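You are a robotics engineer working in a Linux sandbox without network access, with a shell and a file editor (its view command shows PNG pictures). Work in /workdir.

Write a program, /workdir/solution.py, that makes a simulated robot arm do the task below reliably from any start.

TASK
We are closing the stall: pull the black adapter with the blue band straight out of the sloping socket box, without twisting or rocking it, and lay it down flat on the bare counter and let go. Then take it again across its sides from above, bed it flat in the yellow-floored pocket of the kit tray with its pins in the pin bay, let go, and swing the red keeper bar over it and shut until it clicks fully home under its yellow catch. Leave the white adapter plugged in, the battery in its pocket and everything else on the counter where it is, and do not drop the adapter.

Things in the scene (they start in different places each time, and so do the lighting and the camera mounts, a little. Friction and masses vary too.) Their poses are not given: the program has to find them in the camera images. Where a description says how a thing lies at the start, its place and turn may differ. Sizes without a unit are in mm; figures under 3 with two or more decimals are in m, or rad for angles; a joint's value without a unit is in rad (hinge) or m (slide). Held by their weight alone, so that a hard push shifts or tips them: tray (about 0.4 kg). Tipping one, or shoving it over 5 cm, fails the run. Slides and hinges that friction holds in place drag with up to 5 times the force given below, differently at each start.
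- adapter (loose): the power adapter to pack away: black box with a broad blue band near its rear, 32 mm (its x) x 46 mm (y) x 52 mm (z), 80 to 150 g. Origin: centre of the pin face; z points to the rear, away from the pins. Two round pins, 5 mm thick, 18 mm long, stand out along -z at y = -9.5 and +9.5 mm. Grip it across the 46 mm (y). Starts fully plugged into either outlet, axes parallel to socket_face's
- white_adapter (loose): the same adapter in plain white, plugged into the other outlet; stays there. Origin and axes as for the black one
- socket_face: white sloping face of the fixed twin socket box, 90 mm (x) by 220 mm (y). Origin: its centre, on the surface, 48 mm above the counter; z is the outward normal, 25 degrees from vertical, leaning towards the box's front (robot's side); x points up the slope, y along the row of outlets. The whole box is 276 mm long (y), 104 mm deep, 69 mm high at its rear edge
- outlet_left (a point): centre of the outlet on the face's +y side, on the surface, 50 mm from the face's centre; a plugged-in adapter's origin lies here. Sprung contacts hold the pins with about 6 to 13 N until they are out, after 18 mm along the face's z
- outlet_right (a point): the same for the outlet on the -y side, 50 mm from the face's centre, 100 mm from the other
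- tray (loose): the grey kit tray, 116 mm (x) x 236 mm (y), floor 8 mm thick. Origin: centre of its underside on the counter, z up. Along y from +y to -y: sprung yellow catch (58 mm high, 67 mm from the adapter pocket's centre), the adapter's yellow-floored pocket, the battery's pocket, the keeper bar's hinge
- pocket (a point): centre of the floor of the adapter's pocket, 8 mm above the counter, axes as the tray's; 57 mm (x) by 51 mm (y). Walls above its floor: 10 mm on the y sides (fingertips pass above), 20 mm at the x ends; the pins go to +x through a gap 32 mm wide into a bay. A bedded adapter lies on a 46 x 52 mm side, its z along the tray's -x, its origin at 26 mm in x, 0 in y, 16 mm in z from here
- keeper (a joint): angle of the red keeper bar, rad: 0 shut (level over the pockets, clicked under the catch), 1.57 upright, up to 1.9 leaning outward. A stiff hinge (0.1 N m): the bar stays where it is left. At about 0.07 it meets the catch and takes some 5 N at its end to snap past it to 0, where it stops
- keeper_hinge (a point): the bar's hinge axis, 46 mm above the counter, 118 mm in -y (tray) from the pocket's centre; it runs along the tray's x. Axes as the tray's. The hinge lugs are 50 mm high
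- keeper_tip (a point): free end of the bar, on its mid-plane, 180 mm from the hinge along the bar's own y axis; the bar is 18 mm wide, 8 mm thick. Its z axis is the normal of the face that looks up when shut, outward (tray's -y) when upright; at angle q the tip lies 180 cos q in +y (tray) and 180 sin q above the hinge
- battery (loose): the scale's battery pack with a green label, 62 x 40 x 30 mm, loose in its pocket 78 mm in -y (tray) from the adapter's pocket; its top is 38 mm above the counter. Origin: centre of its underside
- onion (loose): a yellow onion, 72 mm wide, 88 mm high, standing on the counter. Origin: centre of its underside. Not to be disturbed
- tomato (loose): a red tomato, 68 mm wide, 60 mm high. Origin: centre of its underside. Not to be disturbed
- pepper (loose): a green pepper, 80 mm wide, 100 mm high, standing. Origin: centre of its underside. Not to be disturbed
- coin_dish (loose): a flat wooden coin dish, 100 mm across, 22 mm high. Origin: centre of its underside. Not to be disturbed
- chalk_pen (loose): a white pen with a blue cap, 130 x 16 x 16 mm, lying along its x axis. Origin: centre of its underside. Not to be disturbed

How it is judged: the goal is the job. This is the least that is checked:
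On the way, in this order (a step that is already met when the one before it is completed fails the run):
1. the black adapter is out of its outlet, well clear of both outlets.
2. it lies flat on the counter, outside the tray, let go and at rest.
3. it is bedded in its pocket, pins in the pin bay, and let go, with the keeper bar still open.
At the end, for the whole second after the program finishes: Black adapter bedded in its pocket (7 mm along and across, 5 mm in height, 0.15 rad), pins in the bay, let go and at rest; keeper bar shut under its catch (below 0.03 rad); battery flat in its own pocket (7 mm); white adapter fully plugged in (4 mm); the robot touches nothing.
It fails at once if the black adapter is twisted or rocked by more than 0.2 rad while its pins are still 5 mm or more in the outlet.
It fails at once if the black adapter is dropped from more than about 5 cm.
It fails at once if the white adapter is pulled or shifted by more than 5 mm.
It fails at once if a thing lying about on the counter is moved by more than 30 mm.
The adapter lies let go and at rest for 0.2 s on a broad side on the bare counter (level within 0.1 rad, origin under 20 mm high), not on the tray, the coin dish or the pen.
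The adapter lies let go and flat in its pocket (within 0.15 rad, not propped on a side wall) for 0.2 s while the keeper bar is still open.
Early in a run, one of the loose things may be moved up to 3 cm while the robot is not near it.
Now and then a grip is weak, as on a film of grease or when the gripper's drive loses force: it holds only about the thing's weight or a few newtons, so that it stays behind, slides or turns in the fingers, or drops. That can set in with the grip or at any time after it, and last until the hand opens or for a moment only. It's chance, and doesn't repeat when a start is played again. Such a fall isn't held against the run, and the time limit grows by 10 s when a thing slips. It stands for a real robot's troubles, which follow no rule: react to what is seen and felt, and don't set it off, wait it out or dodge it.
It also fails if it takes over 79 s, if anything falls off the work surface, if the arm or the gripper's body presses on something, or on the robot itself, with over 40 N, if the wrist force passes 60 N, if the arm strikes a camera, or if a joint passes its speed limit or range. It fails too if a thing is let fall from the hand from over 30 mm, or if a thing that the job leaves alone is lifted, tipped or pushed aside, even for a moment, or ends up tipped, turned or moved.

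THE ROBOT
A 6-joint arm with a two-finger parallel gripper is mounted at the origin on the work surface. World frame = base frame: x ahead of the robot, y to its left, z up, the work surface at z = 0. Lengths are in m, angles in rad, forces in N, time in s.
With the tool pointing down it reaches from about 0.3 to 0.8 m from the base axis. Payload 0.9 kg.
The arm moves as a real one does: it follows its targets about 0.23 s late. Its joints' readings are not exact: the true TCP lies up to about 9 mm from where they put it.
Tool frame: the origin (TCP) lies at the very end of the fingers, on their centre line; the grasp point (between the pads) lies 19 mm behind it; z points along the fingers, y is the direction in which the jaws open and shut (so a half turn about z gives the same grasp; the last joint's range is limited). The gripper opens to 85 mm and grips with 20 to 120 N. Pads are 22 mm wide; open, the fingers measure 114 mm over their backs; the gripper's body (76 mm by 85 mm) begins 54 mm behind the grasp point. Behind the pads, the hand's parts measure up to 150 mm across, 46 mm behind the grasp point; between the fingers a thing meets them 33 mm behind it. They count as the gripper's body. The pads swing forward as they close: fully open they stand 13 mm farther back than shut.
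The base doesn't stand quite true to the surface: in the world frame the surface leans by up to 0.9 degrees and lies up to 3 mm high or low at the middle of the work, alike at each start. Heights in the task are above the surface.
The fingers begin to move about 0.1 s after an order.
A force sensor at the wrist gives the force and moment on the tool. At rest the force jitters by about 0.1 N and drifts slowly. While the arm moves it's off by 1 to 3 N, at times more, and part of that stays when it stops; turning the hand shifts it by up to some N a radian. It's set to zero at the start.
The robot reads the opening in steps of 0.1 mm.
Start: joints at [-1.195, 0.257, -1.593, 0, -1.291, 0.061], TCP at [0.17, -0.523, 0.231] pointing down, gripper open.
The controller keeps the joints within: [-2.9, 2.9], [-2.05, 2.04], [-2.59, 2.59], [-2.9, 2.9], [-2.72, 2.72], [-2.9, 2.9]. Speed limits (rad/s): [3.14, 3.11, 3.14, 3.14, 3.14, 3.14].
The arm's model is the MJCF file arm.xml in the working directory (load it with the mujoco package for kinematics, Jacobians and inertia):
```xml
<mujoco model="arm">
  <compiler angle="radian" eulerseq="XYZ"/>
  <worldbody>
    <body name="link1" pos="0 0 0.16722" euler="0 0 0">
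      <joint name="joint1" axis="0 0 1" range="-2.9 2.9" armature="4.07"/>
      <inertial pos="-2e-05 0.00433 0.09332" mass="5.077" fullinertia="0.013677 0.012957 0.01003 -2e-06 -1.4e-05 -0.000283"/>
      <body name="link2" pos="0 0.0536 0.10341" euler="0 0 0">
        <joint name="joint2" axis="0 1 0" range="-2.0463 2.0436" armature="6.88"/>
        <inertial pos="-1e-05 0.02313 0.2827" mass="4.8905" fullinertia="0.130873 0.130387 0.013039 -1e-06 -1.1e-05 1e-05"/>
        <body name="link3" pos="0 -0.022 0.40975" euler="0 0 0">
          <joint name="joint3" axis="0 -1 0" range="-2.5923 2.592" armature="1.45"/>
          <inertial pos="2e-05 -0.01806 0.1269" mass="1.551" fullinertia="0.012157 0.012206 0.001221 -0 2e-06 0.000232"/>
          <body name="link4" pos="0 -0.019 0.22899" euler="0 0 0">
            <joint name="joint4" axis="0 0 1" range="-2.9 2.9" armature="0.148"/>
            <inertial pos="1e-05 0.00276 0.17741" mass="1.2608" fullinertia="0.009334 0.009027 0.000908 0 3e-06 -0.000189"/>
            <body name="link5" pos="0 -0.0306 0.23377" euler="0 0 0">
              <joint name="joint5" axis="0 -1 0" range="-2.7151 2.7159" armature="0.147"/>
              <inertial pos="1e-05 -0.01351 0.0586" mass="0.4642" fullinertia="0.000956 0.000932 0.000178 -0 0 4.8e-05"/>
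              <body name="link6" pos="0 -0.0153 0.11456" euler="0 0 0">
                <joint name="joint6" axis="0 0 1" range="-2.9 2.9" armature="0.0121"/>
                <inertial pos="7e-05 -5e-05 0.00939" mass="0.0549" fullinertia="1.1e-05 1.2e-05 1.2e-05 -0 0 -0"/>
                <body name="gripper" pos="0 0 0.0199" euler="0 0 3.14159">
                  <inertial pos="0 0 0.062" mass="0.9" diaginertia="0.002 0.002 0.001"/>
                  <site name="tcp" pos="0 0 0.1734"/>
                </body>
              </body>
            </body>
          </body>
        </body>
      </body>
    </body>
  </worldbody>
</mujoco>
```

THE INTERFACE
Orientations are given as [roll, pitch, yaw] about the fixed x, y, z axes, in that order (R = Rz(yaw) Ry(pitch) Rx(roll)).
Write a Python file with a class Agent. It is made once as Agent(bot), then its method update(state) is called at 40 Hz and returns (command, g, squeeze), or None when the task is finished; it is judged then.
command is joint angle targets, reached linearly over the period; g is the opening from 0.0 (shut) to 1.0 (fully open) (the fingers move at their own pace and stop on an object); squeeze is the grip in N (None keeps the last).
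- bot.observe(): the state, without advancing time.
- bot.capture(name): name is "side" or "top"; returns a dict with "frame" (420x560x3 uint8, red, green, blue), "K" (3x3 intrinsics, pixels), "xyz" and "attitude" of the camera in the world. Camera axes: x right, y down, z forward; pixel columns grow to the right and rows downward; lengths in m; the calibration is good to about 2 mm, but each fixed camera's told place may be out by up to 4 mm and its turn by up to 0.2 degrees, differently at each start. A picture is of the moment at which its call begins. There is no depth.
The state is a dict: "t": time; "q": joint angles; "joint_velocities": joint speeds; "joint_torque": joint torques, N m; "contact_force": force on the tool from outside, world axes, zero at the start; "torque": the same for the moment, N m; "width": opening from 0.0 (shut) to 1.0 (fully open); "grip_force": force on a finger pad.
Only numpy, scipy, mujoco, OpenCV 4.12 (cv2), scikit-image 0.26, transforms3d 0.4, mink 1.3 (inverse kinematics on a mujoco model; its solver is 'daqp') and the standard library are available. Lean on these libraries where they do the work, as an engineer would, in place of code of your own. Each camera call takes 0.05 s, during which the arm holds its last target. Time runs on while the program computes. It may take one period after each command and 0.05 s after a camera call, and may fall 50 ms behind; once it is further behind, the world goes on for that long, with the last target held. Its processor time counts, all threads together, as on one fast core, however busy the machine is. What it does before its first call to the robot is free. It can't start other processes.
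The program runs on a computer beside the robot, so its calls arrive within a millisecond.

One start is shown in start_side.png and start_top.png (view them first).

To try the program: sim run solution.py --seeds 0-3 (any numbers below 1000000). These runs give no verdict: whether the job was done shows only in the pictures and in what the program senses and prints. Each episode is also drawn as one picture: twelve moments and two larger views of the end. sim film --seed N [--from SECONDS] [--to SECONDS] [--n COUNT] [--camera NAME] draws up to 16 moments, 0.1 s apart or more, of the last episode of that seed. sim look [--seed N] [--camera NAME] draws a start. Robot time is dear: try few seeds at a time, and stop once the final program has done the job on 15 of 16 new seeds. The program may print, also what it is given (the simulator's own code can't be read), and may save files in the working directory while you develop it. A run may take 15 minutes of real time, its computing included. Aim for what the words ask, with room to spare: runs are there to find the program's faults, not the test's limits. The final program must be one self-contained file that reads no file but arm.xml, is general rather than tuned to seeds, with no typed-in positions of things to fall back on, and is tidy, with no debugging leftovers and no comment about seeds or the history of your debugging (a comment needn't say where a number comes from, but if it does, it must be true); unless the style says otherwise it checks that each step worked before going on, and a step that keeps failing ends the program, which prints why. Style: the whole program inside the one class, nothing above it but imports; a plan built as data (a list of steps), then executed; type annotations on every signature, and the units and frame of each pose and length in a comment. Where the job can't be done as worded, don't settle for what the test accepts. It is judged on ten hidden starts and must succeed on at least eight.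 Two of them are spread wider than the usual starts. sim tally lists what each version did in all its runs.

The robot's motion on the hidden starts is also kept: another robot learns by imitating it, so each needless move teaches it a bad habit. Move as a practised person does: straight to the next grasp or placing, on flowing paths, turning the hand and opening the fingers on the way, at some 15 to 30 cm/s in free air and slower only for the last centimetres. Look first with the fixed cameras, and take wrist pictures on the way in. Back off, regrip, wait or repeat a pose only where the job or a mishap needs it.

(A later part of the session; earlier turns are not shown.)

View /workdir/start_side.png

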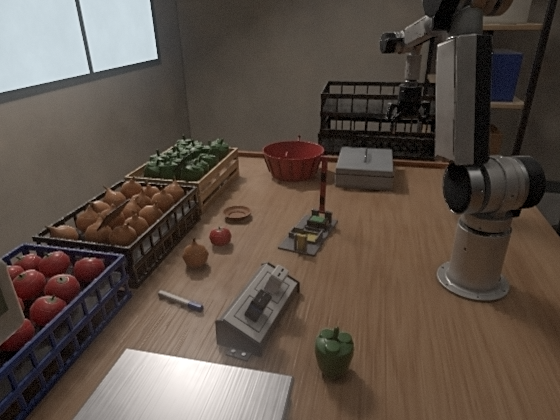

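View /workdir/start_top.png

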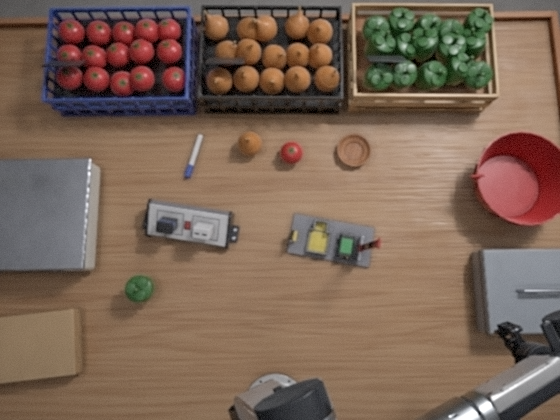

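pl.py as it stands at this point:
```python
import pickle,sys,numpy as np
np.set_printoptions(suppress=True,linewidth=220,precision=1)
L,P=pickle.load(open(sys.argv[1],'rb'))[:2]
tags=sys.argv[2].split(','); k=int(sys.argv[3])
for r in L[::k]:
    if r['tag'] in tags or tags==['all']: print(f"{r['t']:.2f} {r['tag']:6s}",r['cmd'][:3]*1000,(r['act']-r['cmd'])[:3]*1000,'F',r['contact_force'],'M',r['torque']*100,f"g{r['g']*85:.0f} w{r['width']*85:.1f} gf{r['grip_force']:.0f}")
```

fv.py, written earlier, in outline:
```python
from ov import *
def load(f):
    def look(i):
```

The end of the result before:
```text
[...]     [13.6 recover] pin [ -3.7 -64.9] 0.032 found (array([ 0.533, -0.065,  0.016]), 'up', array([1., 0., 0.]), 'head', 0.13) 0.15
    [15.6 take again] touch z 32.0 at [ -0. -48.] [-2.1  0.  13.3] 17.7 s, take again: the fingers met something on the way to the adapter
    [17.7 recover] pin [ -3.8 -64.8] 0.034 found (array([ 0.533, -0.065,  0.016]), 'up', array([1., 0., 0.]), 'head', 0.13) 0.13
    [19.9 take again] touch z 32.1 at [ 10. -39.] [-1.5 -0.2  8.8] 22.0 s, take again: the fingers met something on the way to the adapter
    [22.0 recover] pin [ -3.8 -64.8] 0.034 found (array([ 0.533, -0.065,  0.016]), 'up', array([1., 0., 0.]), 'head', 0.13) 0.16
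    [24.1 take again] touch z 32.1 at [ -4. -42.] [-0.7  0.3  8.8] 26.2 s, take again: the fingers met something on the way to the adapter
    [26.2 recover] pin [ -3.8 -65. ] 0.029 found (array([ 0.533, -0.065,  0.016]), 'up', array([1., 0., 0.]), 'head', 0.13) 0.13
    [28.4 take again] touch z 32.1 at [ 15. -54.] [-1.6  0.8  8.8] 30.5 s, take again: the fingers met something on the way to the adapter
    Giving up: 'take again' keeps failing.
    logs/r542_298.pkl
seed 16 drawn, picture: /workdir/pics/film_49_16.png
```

```bash
cd /workdir; python pl.py logs/r513_203.pkl all 2 | awk '($1>28.9 && $1<31.2)'; python pl.py logs/r545_244.pkl recover 3 | awk '$1>11.6 && $1<13.4'; python - <<'E'
from fv import *
a,look,L,P=load('r513_203'); print(a.keeper,a.tray); h=a._on_tray(a.HINGE+[0,0,.05]); R=[]
for i in (0,1):
    v=look(i); R+=[crop(a,v,h,[bar(a)],(50,50),4),crop(a,v,h,[],(50,50),4)]
k=[i for i,p in enumerate(P) if p[2]['t']>31]; print([(i,P[i][0]) for i in k])
cv2.imwrite('m.png',np.vstack([np.hstack(R),np.hstack([crop(a,look(i),h,[],(50,50),4) for i in k[:2]+k[-2:]])])[...,::-1])
E
```

View /workdir/m.png

```text
28.95 check_bedded [ 428.2 -458.4  261.1] [ 1.4 16.9  5.2] F [-2.7 -0.9  0.6] M [-1.4 -6.5  2.5] g0 w0.0 gf0
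29.00 check_bedded [ 427.9 -462.9  257.9] [ 1.  12.4  6.8] F [-2.8 -0.8 -0.4] M [-2.6 -8.5  3.6] g0 w0.0 gf0
29.05 check_bedded [ 427.8 -465.3  253.5] [0.4 7.5 8.6] F [-3.7 -2.1  1.3] M [-5.  -9.8  3.7] g0 w0.0 gf0
29.10 check_bedded [ 427.7 -465.9  248.3] [-0.6  3.6 10.1] F [-4.  -1.9  1.8] M [-3.4 -5.9  3.5] g0 w0.0 gf0
29.15 check_bedded [ 427.8 -465.6  242.7] [-0.8  0.3 11.1] F [-4.1 -1.7 -0.1] M [ 0.2 -3.5  2.7] g0 w0.0 gf0
29.20 check_bedded [ 427.8 -465.   237.3] [ 0.3 -2.5 12.6] F [-2.9 -1.9  1.4] M [ -2.4 -10.4   3.1] g0 w0.0 gf0
29.25 check_bedded [ 427.8 -464.4  232.7] [ 0.6 -3.4 12.3] F [-3.3 -1.7  0.8] M [-1.4 -9.3  3.1] g0 w0.0 gf0
29.30 check_bedded [ 427.9 -464.   229.2] [-0.1 -3.2 10.2] F [-3.7  0.2  0.4] M [ 2.3 -8.9  2.8] g0 w0.0 gf0
29.35 check_bedded [ 427.9 -463.7  226.8] [-0.8 -2.4  7.3] F [-3.6 -0.5 -0.3] M [ 1.3 -7.8  3.5] g0 w0.0 gf0
29.40 check_bedded [ 427.9 -463.5  225.5] [-1.1 -1.4  4.3] F [-3.2 -0.5 -0.5] M [ 2.9 -7.1  2.6] g0 w0.0 gf0
29.45 check_bedded [ 427.9 -463.5  225. ] [-1.  -0.6  1.8] F [-2.1 -0.7 -0.1] M [ 2.  -6.9  3.1] g0 w0.0 gf0
29.50 check_bedded [ 427.9 -463.5  224.9] [-0.6  0.   0.2] F [-2.3 -1.   0.8] M [ 3.8 -8.   2.2] g0 w0.0 gf0
29.55 check_bedded [ 427.9 -463.5  224.9] [-0.1  0.2 -0.4] F [-2.8 -0.5  0.2] M [ 2.8 -8.   2.2] g0 w0.0 gf0
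29.60 check_bedded [ 427.9 -463.5  224.9] [ 0.1  0.3 -0.6] F [-2.5 -0.5  0.3] M [ 1.8 -8.5  2.6] g0 w0.0 gf0
29.65 shut_keeper [ 427.9 -463.5  224.9] [ 0.1  0.3 -0.5] F [-2.6 -0.5  0.3] M [ 1.9 -7.8  2.7] g0 w0.0 gf0
29.75 shut_keeper [ 427.9 -463.4  224.9] [ 0.1  0.2 -0.5] F [-2.5 -0.6  0.5] M [ 2.2 -7.8  1.8] g0 w0.0 gf0
29.80 shut_keeper [ 427.9 -463.   224.9] [ 0.1 -0.2 -0.5] F [-2.5 -0.6  0.4] M [ 2.1 -7.5  2.1] g0 w0.0 gf0
29.85 shut_keeper [ 428.  -461.7  224.9] [-0.  -1.5 -0.6] F [-2.5 -0.5  0.4] M [ 2.6 -7.8  2.2] g0 w0.0 gf0
29.90 shut_keeper [ 428.2 -459.1  224.9] [-0.1 -4.  -0.6] F [-2.6 -0.7  0.4] M [ 0.5 -6.3  2.2] g0 w0.0 gf0
29.95 shut_keeper [ 428.5 -454.9  225. ] [-0.3 -7.5 -1.2] F [-3.3 -0.7  0.6] M [-4.  -9.9  3.6] g0 w0.0 gf0
30.00 shut_keeper [ 428.8 -449.   225.3] [ -1.  -10.7  -2.5] F [-2.6 -1.1  0.7] M [-2.5 -8.1  2. ] g0 w0.0 gf0
30.05 shut_keeper [ 429.3 -441.8  225.7] [ -1.5 -13.7  -3.5] F [-2.5 -1.3  0. ] M [-2.2 -8.8  1.6] g0 w0.0 gf0
30.10 shut_keeper [ 429.8 -433.8  226.2] [ -1.7 -16.3  -3.3] F [-2.1 -3.9  1.2] M [-54.8   3.3   3.4] g0 w-0.0 gf2
30.15 shut_keeper [ 430.4 -425.4  226.6] [ -1.6 -17.7  -2.3] F [-2.8 -3.1 -0.8] M [-44.2  -3.7   3.1] g0 w-0.0 gf1
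30.20 shut_keeper [ 430.9 -417.   226.9] [ -1.6 -17.9  -1.3] F [-3.  -3.3 -1.6] M [-42.6   0.2   2.7] g0 w-0.0 gf1
30.25 shut_keeper [ 431.5 -408.5  226.9] [ -1.5 -17.6  -0.2] F [-3.5 -3.5 -0. ] M [-33.6  -3.4   3.7] g0 w-0.0 gf1
30.30 shut_keeper [ 432.  -400.1  226.5] [ -1.3 -17.3   0.8] F [-2.6 -1.8 -0.8] M [-28.1  -2.6   2.5] g0 w-0.0 gf1
30.35 shut_keeper [ 432.6 -391.7  225.6] [ -1.1 -17.1   1.7] F [-2.6 -1.6  0.3] M [-27.6  -2.9   2.9] g0 w-0.0 gf1
30.40 shut_keeper [ 433.1 -383.4  224.3] [ -1.  -17.    2.7] F [-3.5 -2.7  3.1] M [-36.   -2.6   2.6] g0 w-0.0 gf1
30.45 shut_keeper [ 433.7 -375.1  222.5] [ -0.8 -17.1   3.7] F [-2.4 -3.4  1.4] M [-36.1  -2.8   1.6] g0 w-0.0 gf1
30.50 shut_keeper [ 434.2 -367.   220.3] [ -0.9 -16.9   4.6] F [-3.5 -2.7  1.5] M [-35.7  -2.4   2.1] g0 w-0.0 gf1
30.55 shut_keeper [ 434.7 -359.   217.7] [ -1.  -16.7   5.4] F [-3.2 -3.6  1.7] M [-34.7  -3.2   2.1] g0 w-0.0 gf1
30.60 shut_keeper [ 435.2 -351.1  214.7] [ -1.1 -16.4   6.1] F [-3.9 -4.1  2.5] M [-32.9  -3.    1.8] g0 w-0.0 gf1
30.65 shut_keeper [ 435.7 -343.4  211.2] [ -1.1 -16.    6.9] F [-2.6 -4.2  2.7] M [-32.3  -1.7   1.4] g0 w-0.0 gf1
30.70 shut_keeper [ 436.2 -335.9  207.3] [ -1.1 -15.6   7.7] F [-3.6 -2.8  2.6] M [-31.6  -2.5   1.7] g0 w-0.0 gf1
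30.75 shut_keeper [ 436.7 -328.6  203. ] [ -1.  -15.1   8.6] F [-3.  -3.2  2.2] M [-30.1  -2.9   1.6] g0 w-0.0 gf1
30.80 shut_keeper [ 437.2 -321.6  198.3] [ -1.  -14.6   9.4] F [-3.9 -2.9  3. ] M [-28.2  -3.6   1.5] g0 w-0.0 gf1
30.85 shut_keeper [ 436.8 -333.3  208. ] [ 1.   1.7 -1.2] F [ -6.4 -10.8  37.2] M [-97.4  34.6   1.9] g0 w-0.0 gf19
30.90 shut_keeper [ 436.8 -333.3  208.3] [ 1.9  4.1 -0.6] F [-2.6 -1.4  5.2] M [ -7.8 -13.9   0.8] g0 w-0.0 gf2
30.95 shut_keeper [ 436.8 -333.3  209.2] [ 1.4  4.4 -1.5] F [-1.4 -1.9  4.3] M [ -9.4 -31.9  -0.4] g0 w-0.0 gf2
31.00 shut_keeper [ 436.8 -333.3  211.4] [ 1.   4.4 -3.6] F [-1.6 -1.2  0.5] M [ -8.1 -16.9   1.7] g0 w-0.0 gf0
31.05 shut_keeper [ 436.8 -333.3  215.4] [ 0.2  4.1 -7. ] F [-2.5  1.   0.6] M [ 2.1 -8.6  4.3] g0 w-0.0 gf0
31.10 shut_keeper [ 436.8 -333.3  221.4] [ -0.3   3.1 -11.2] F [-2.1  0.5 -0. ] M [ 1.5 -8.2  4.4] g0 w0.0 gf0
31.15 shut_keeper [ 436.8 -333.3  229.2] [ -0.5   1.8 -15.7] F [-3.   0.4 -0.2] M [ 0.4 -7.5  3.7] g0 w0.0 gf0
11.61 recover [335.8 158.9  56.9] [-0.   0.1  1.5] F [ 2.1 -2.5  0.3] M [5.6 3.  8.1] g78 w78.0 gf0
11.68 recover [335.8 158.9  55.8] [-0.   0.1  1.5] F [ 1.4 -2.5 -0.1] M [6.3 2.3 7.4] g78 w78.0 gf0
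11.76 recover [335.8 158.9  54.6] [-0.   0.1  1.5] F [ 1.5 -2.3  0.1] M [5.2 3.  7.4] g78 w78.0 gf0
11.83 recover [335.8 158.9  53.6] [-0.   0.1  1.4] F [ 1.3 -2.2  0.2] M [5.9 2.7 6.8] g78 w78.0 gf0
11.91 recover [335.8 158.9  52.8] [-0.   0.1  1.2] F [ 1.3 -2.3  0.2] M [5.3 2.2 6.7] g78 w78.0 gf0
11.98 recover [335.8 158.9  52.3] [-0.1  0.1  0.7] F [ 1.9 -2.1 -0.2] M [5.6 2.5 7.9] g78 w78.0 gf0
12.06 recover [335.8 158.9  52. ] [-0.1  0.1  0.3] F [ 1.8 -2.2 -0.1] M [5.2 3.9 8. ] g78 w78.0 gf0
12.13 recover [335.8 158.9  52. ] [-0.1  0.1  0. ] F [ 2.  -2.1 -0. ] M [4.8 2.5 8.6] g78 w78.0 gf0
12.21 recover [335.8 158.9  52. ] [-0.   0.1 -0. ] F [ 1.7 -2.4  0.2] M [4.6 2.9 8. ] g78 w78.0 gf0
12.28 recover [335.8 158.9  52. ] [-0.   0.1 -0. ] F [ 1.8 -2.4  0.2] M [5.  2.9 8.7] g78 w78.0 gf0
12.36 recover [335.8 158.9  52. ] [-0.   0.1 -0. ] F [ 1.9 -2.4  0.2] M [5.5 3.3 8.8] g0 w78.0 gf0
12.43 recover [335.8 158.9  52. ] [-0.   0.1 -0. ] F [ 1.8 -2.3  0.2] M [5.6 3.  8.5] g0 w75.6 gf0
12.51 recover [335.8 158.9  52. ] [-0.   0.1 -0. ] F [ 1.7 -2.5  0.4] M [5.2 3.  8.3] g0 w65.4 gf0
12.58 recover [335.8 158.9  52. ] [-0.   0.1 -0. ] F [ 1.9 -2.3  0.1] M [5.  3.2 8.4] g0 w54.6 gf0
12.66 recover [335.8 158.9  52. ] [0.3 0.3 0.2] F [7.6 0.  7.9] M [ 28.7 -50.7   8.5] g0 w44.9 gf41
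12.73 recover [335.8 158.9  52. ] [0.3 0.3 0.1] F [ 1.7 -1.7 22.4] M [17.5 19.1  8.3] g0 w44.9 gf44
12.81 recover [336.1 159.2  53.3] [ 0.   0.  -1.2] F [ 1.5 -1.7 22.4] M [17.8 20.5  8. ] g78 w44.9 gf44
12.88 recover [336.1 159.2  53.3] [ 0.   0.  -1.2] F [ 1.3 -2.  20.7] M [13.  23.4  8.4] g78 w44.9 gf43
12.96 recover [336.1 159.2  53.3] [-0.5 -0.3 -1.4] F [ 2.  -2.3  0.2] M [3.8 5.1 8.8] g78 w54.4 gf0
13.03 recover [336.1 159.2  53.3] [-1.  -0.6 -1.4] F [ 1.2 -2.4 -0.5] M [4.3 4.5 8.2] g78 w65.3 gf0
13.11 recover [336.1 159.2  53.4] [-1.3 -0.8 -1.4] F [ 1.6 -2.1  0. ] M [5.1 2.9 7.5] g78 w75.5 gf0
13.18 recover [336.1 159.2  53.9] [-1.4 -0.8 -1.9] F [ 1.7 -2.   0.2] M [5.1 2.6 8. ] g78 w78.0 gf0
13.26 recover [336.1 159.2  56.7] [-1.1 -0.7 -4. ] F [ 2.2 -2.1 -0.7] M [5.5 3.1 7.9] g78 w78.0 gf0
13.33 recover [336.1 159.2  63.5] [-0.6 -0.4 -8.5] F [ 1.9 -2.5 -0.9] M [6.8 1.9 7.4] g78 w78.0 gf0
1.82 [ 0.45  -0.309 -0.064]
[(11, 'top'), (12, 'top'), (13, 'top'), (14, 'top'), (15, 'side')]
```

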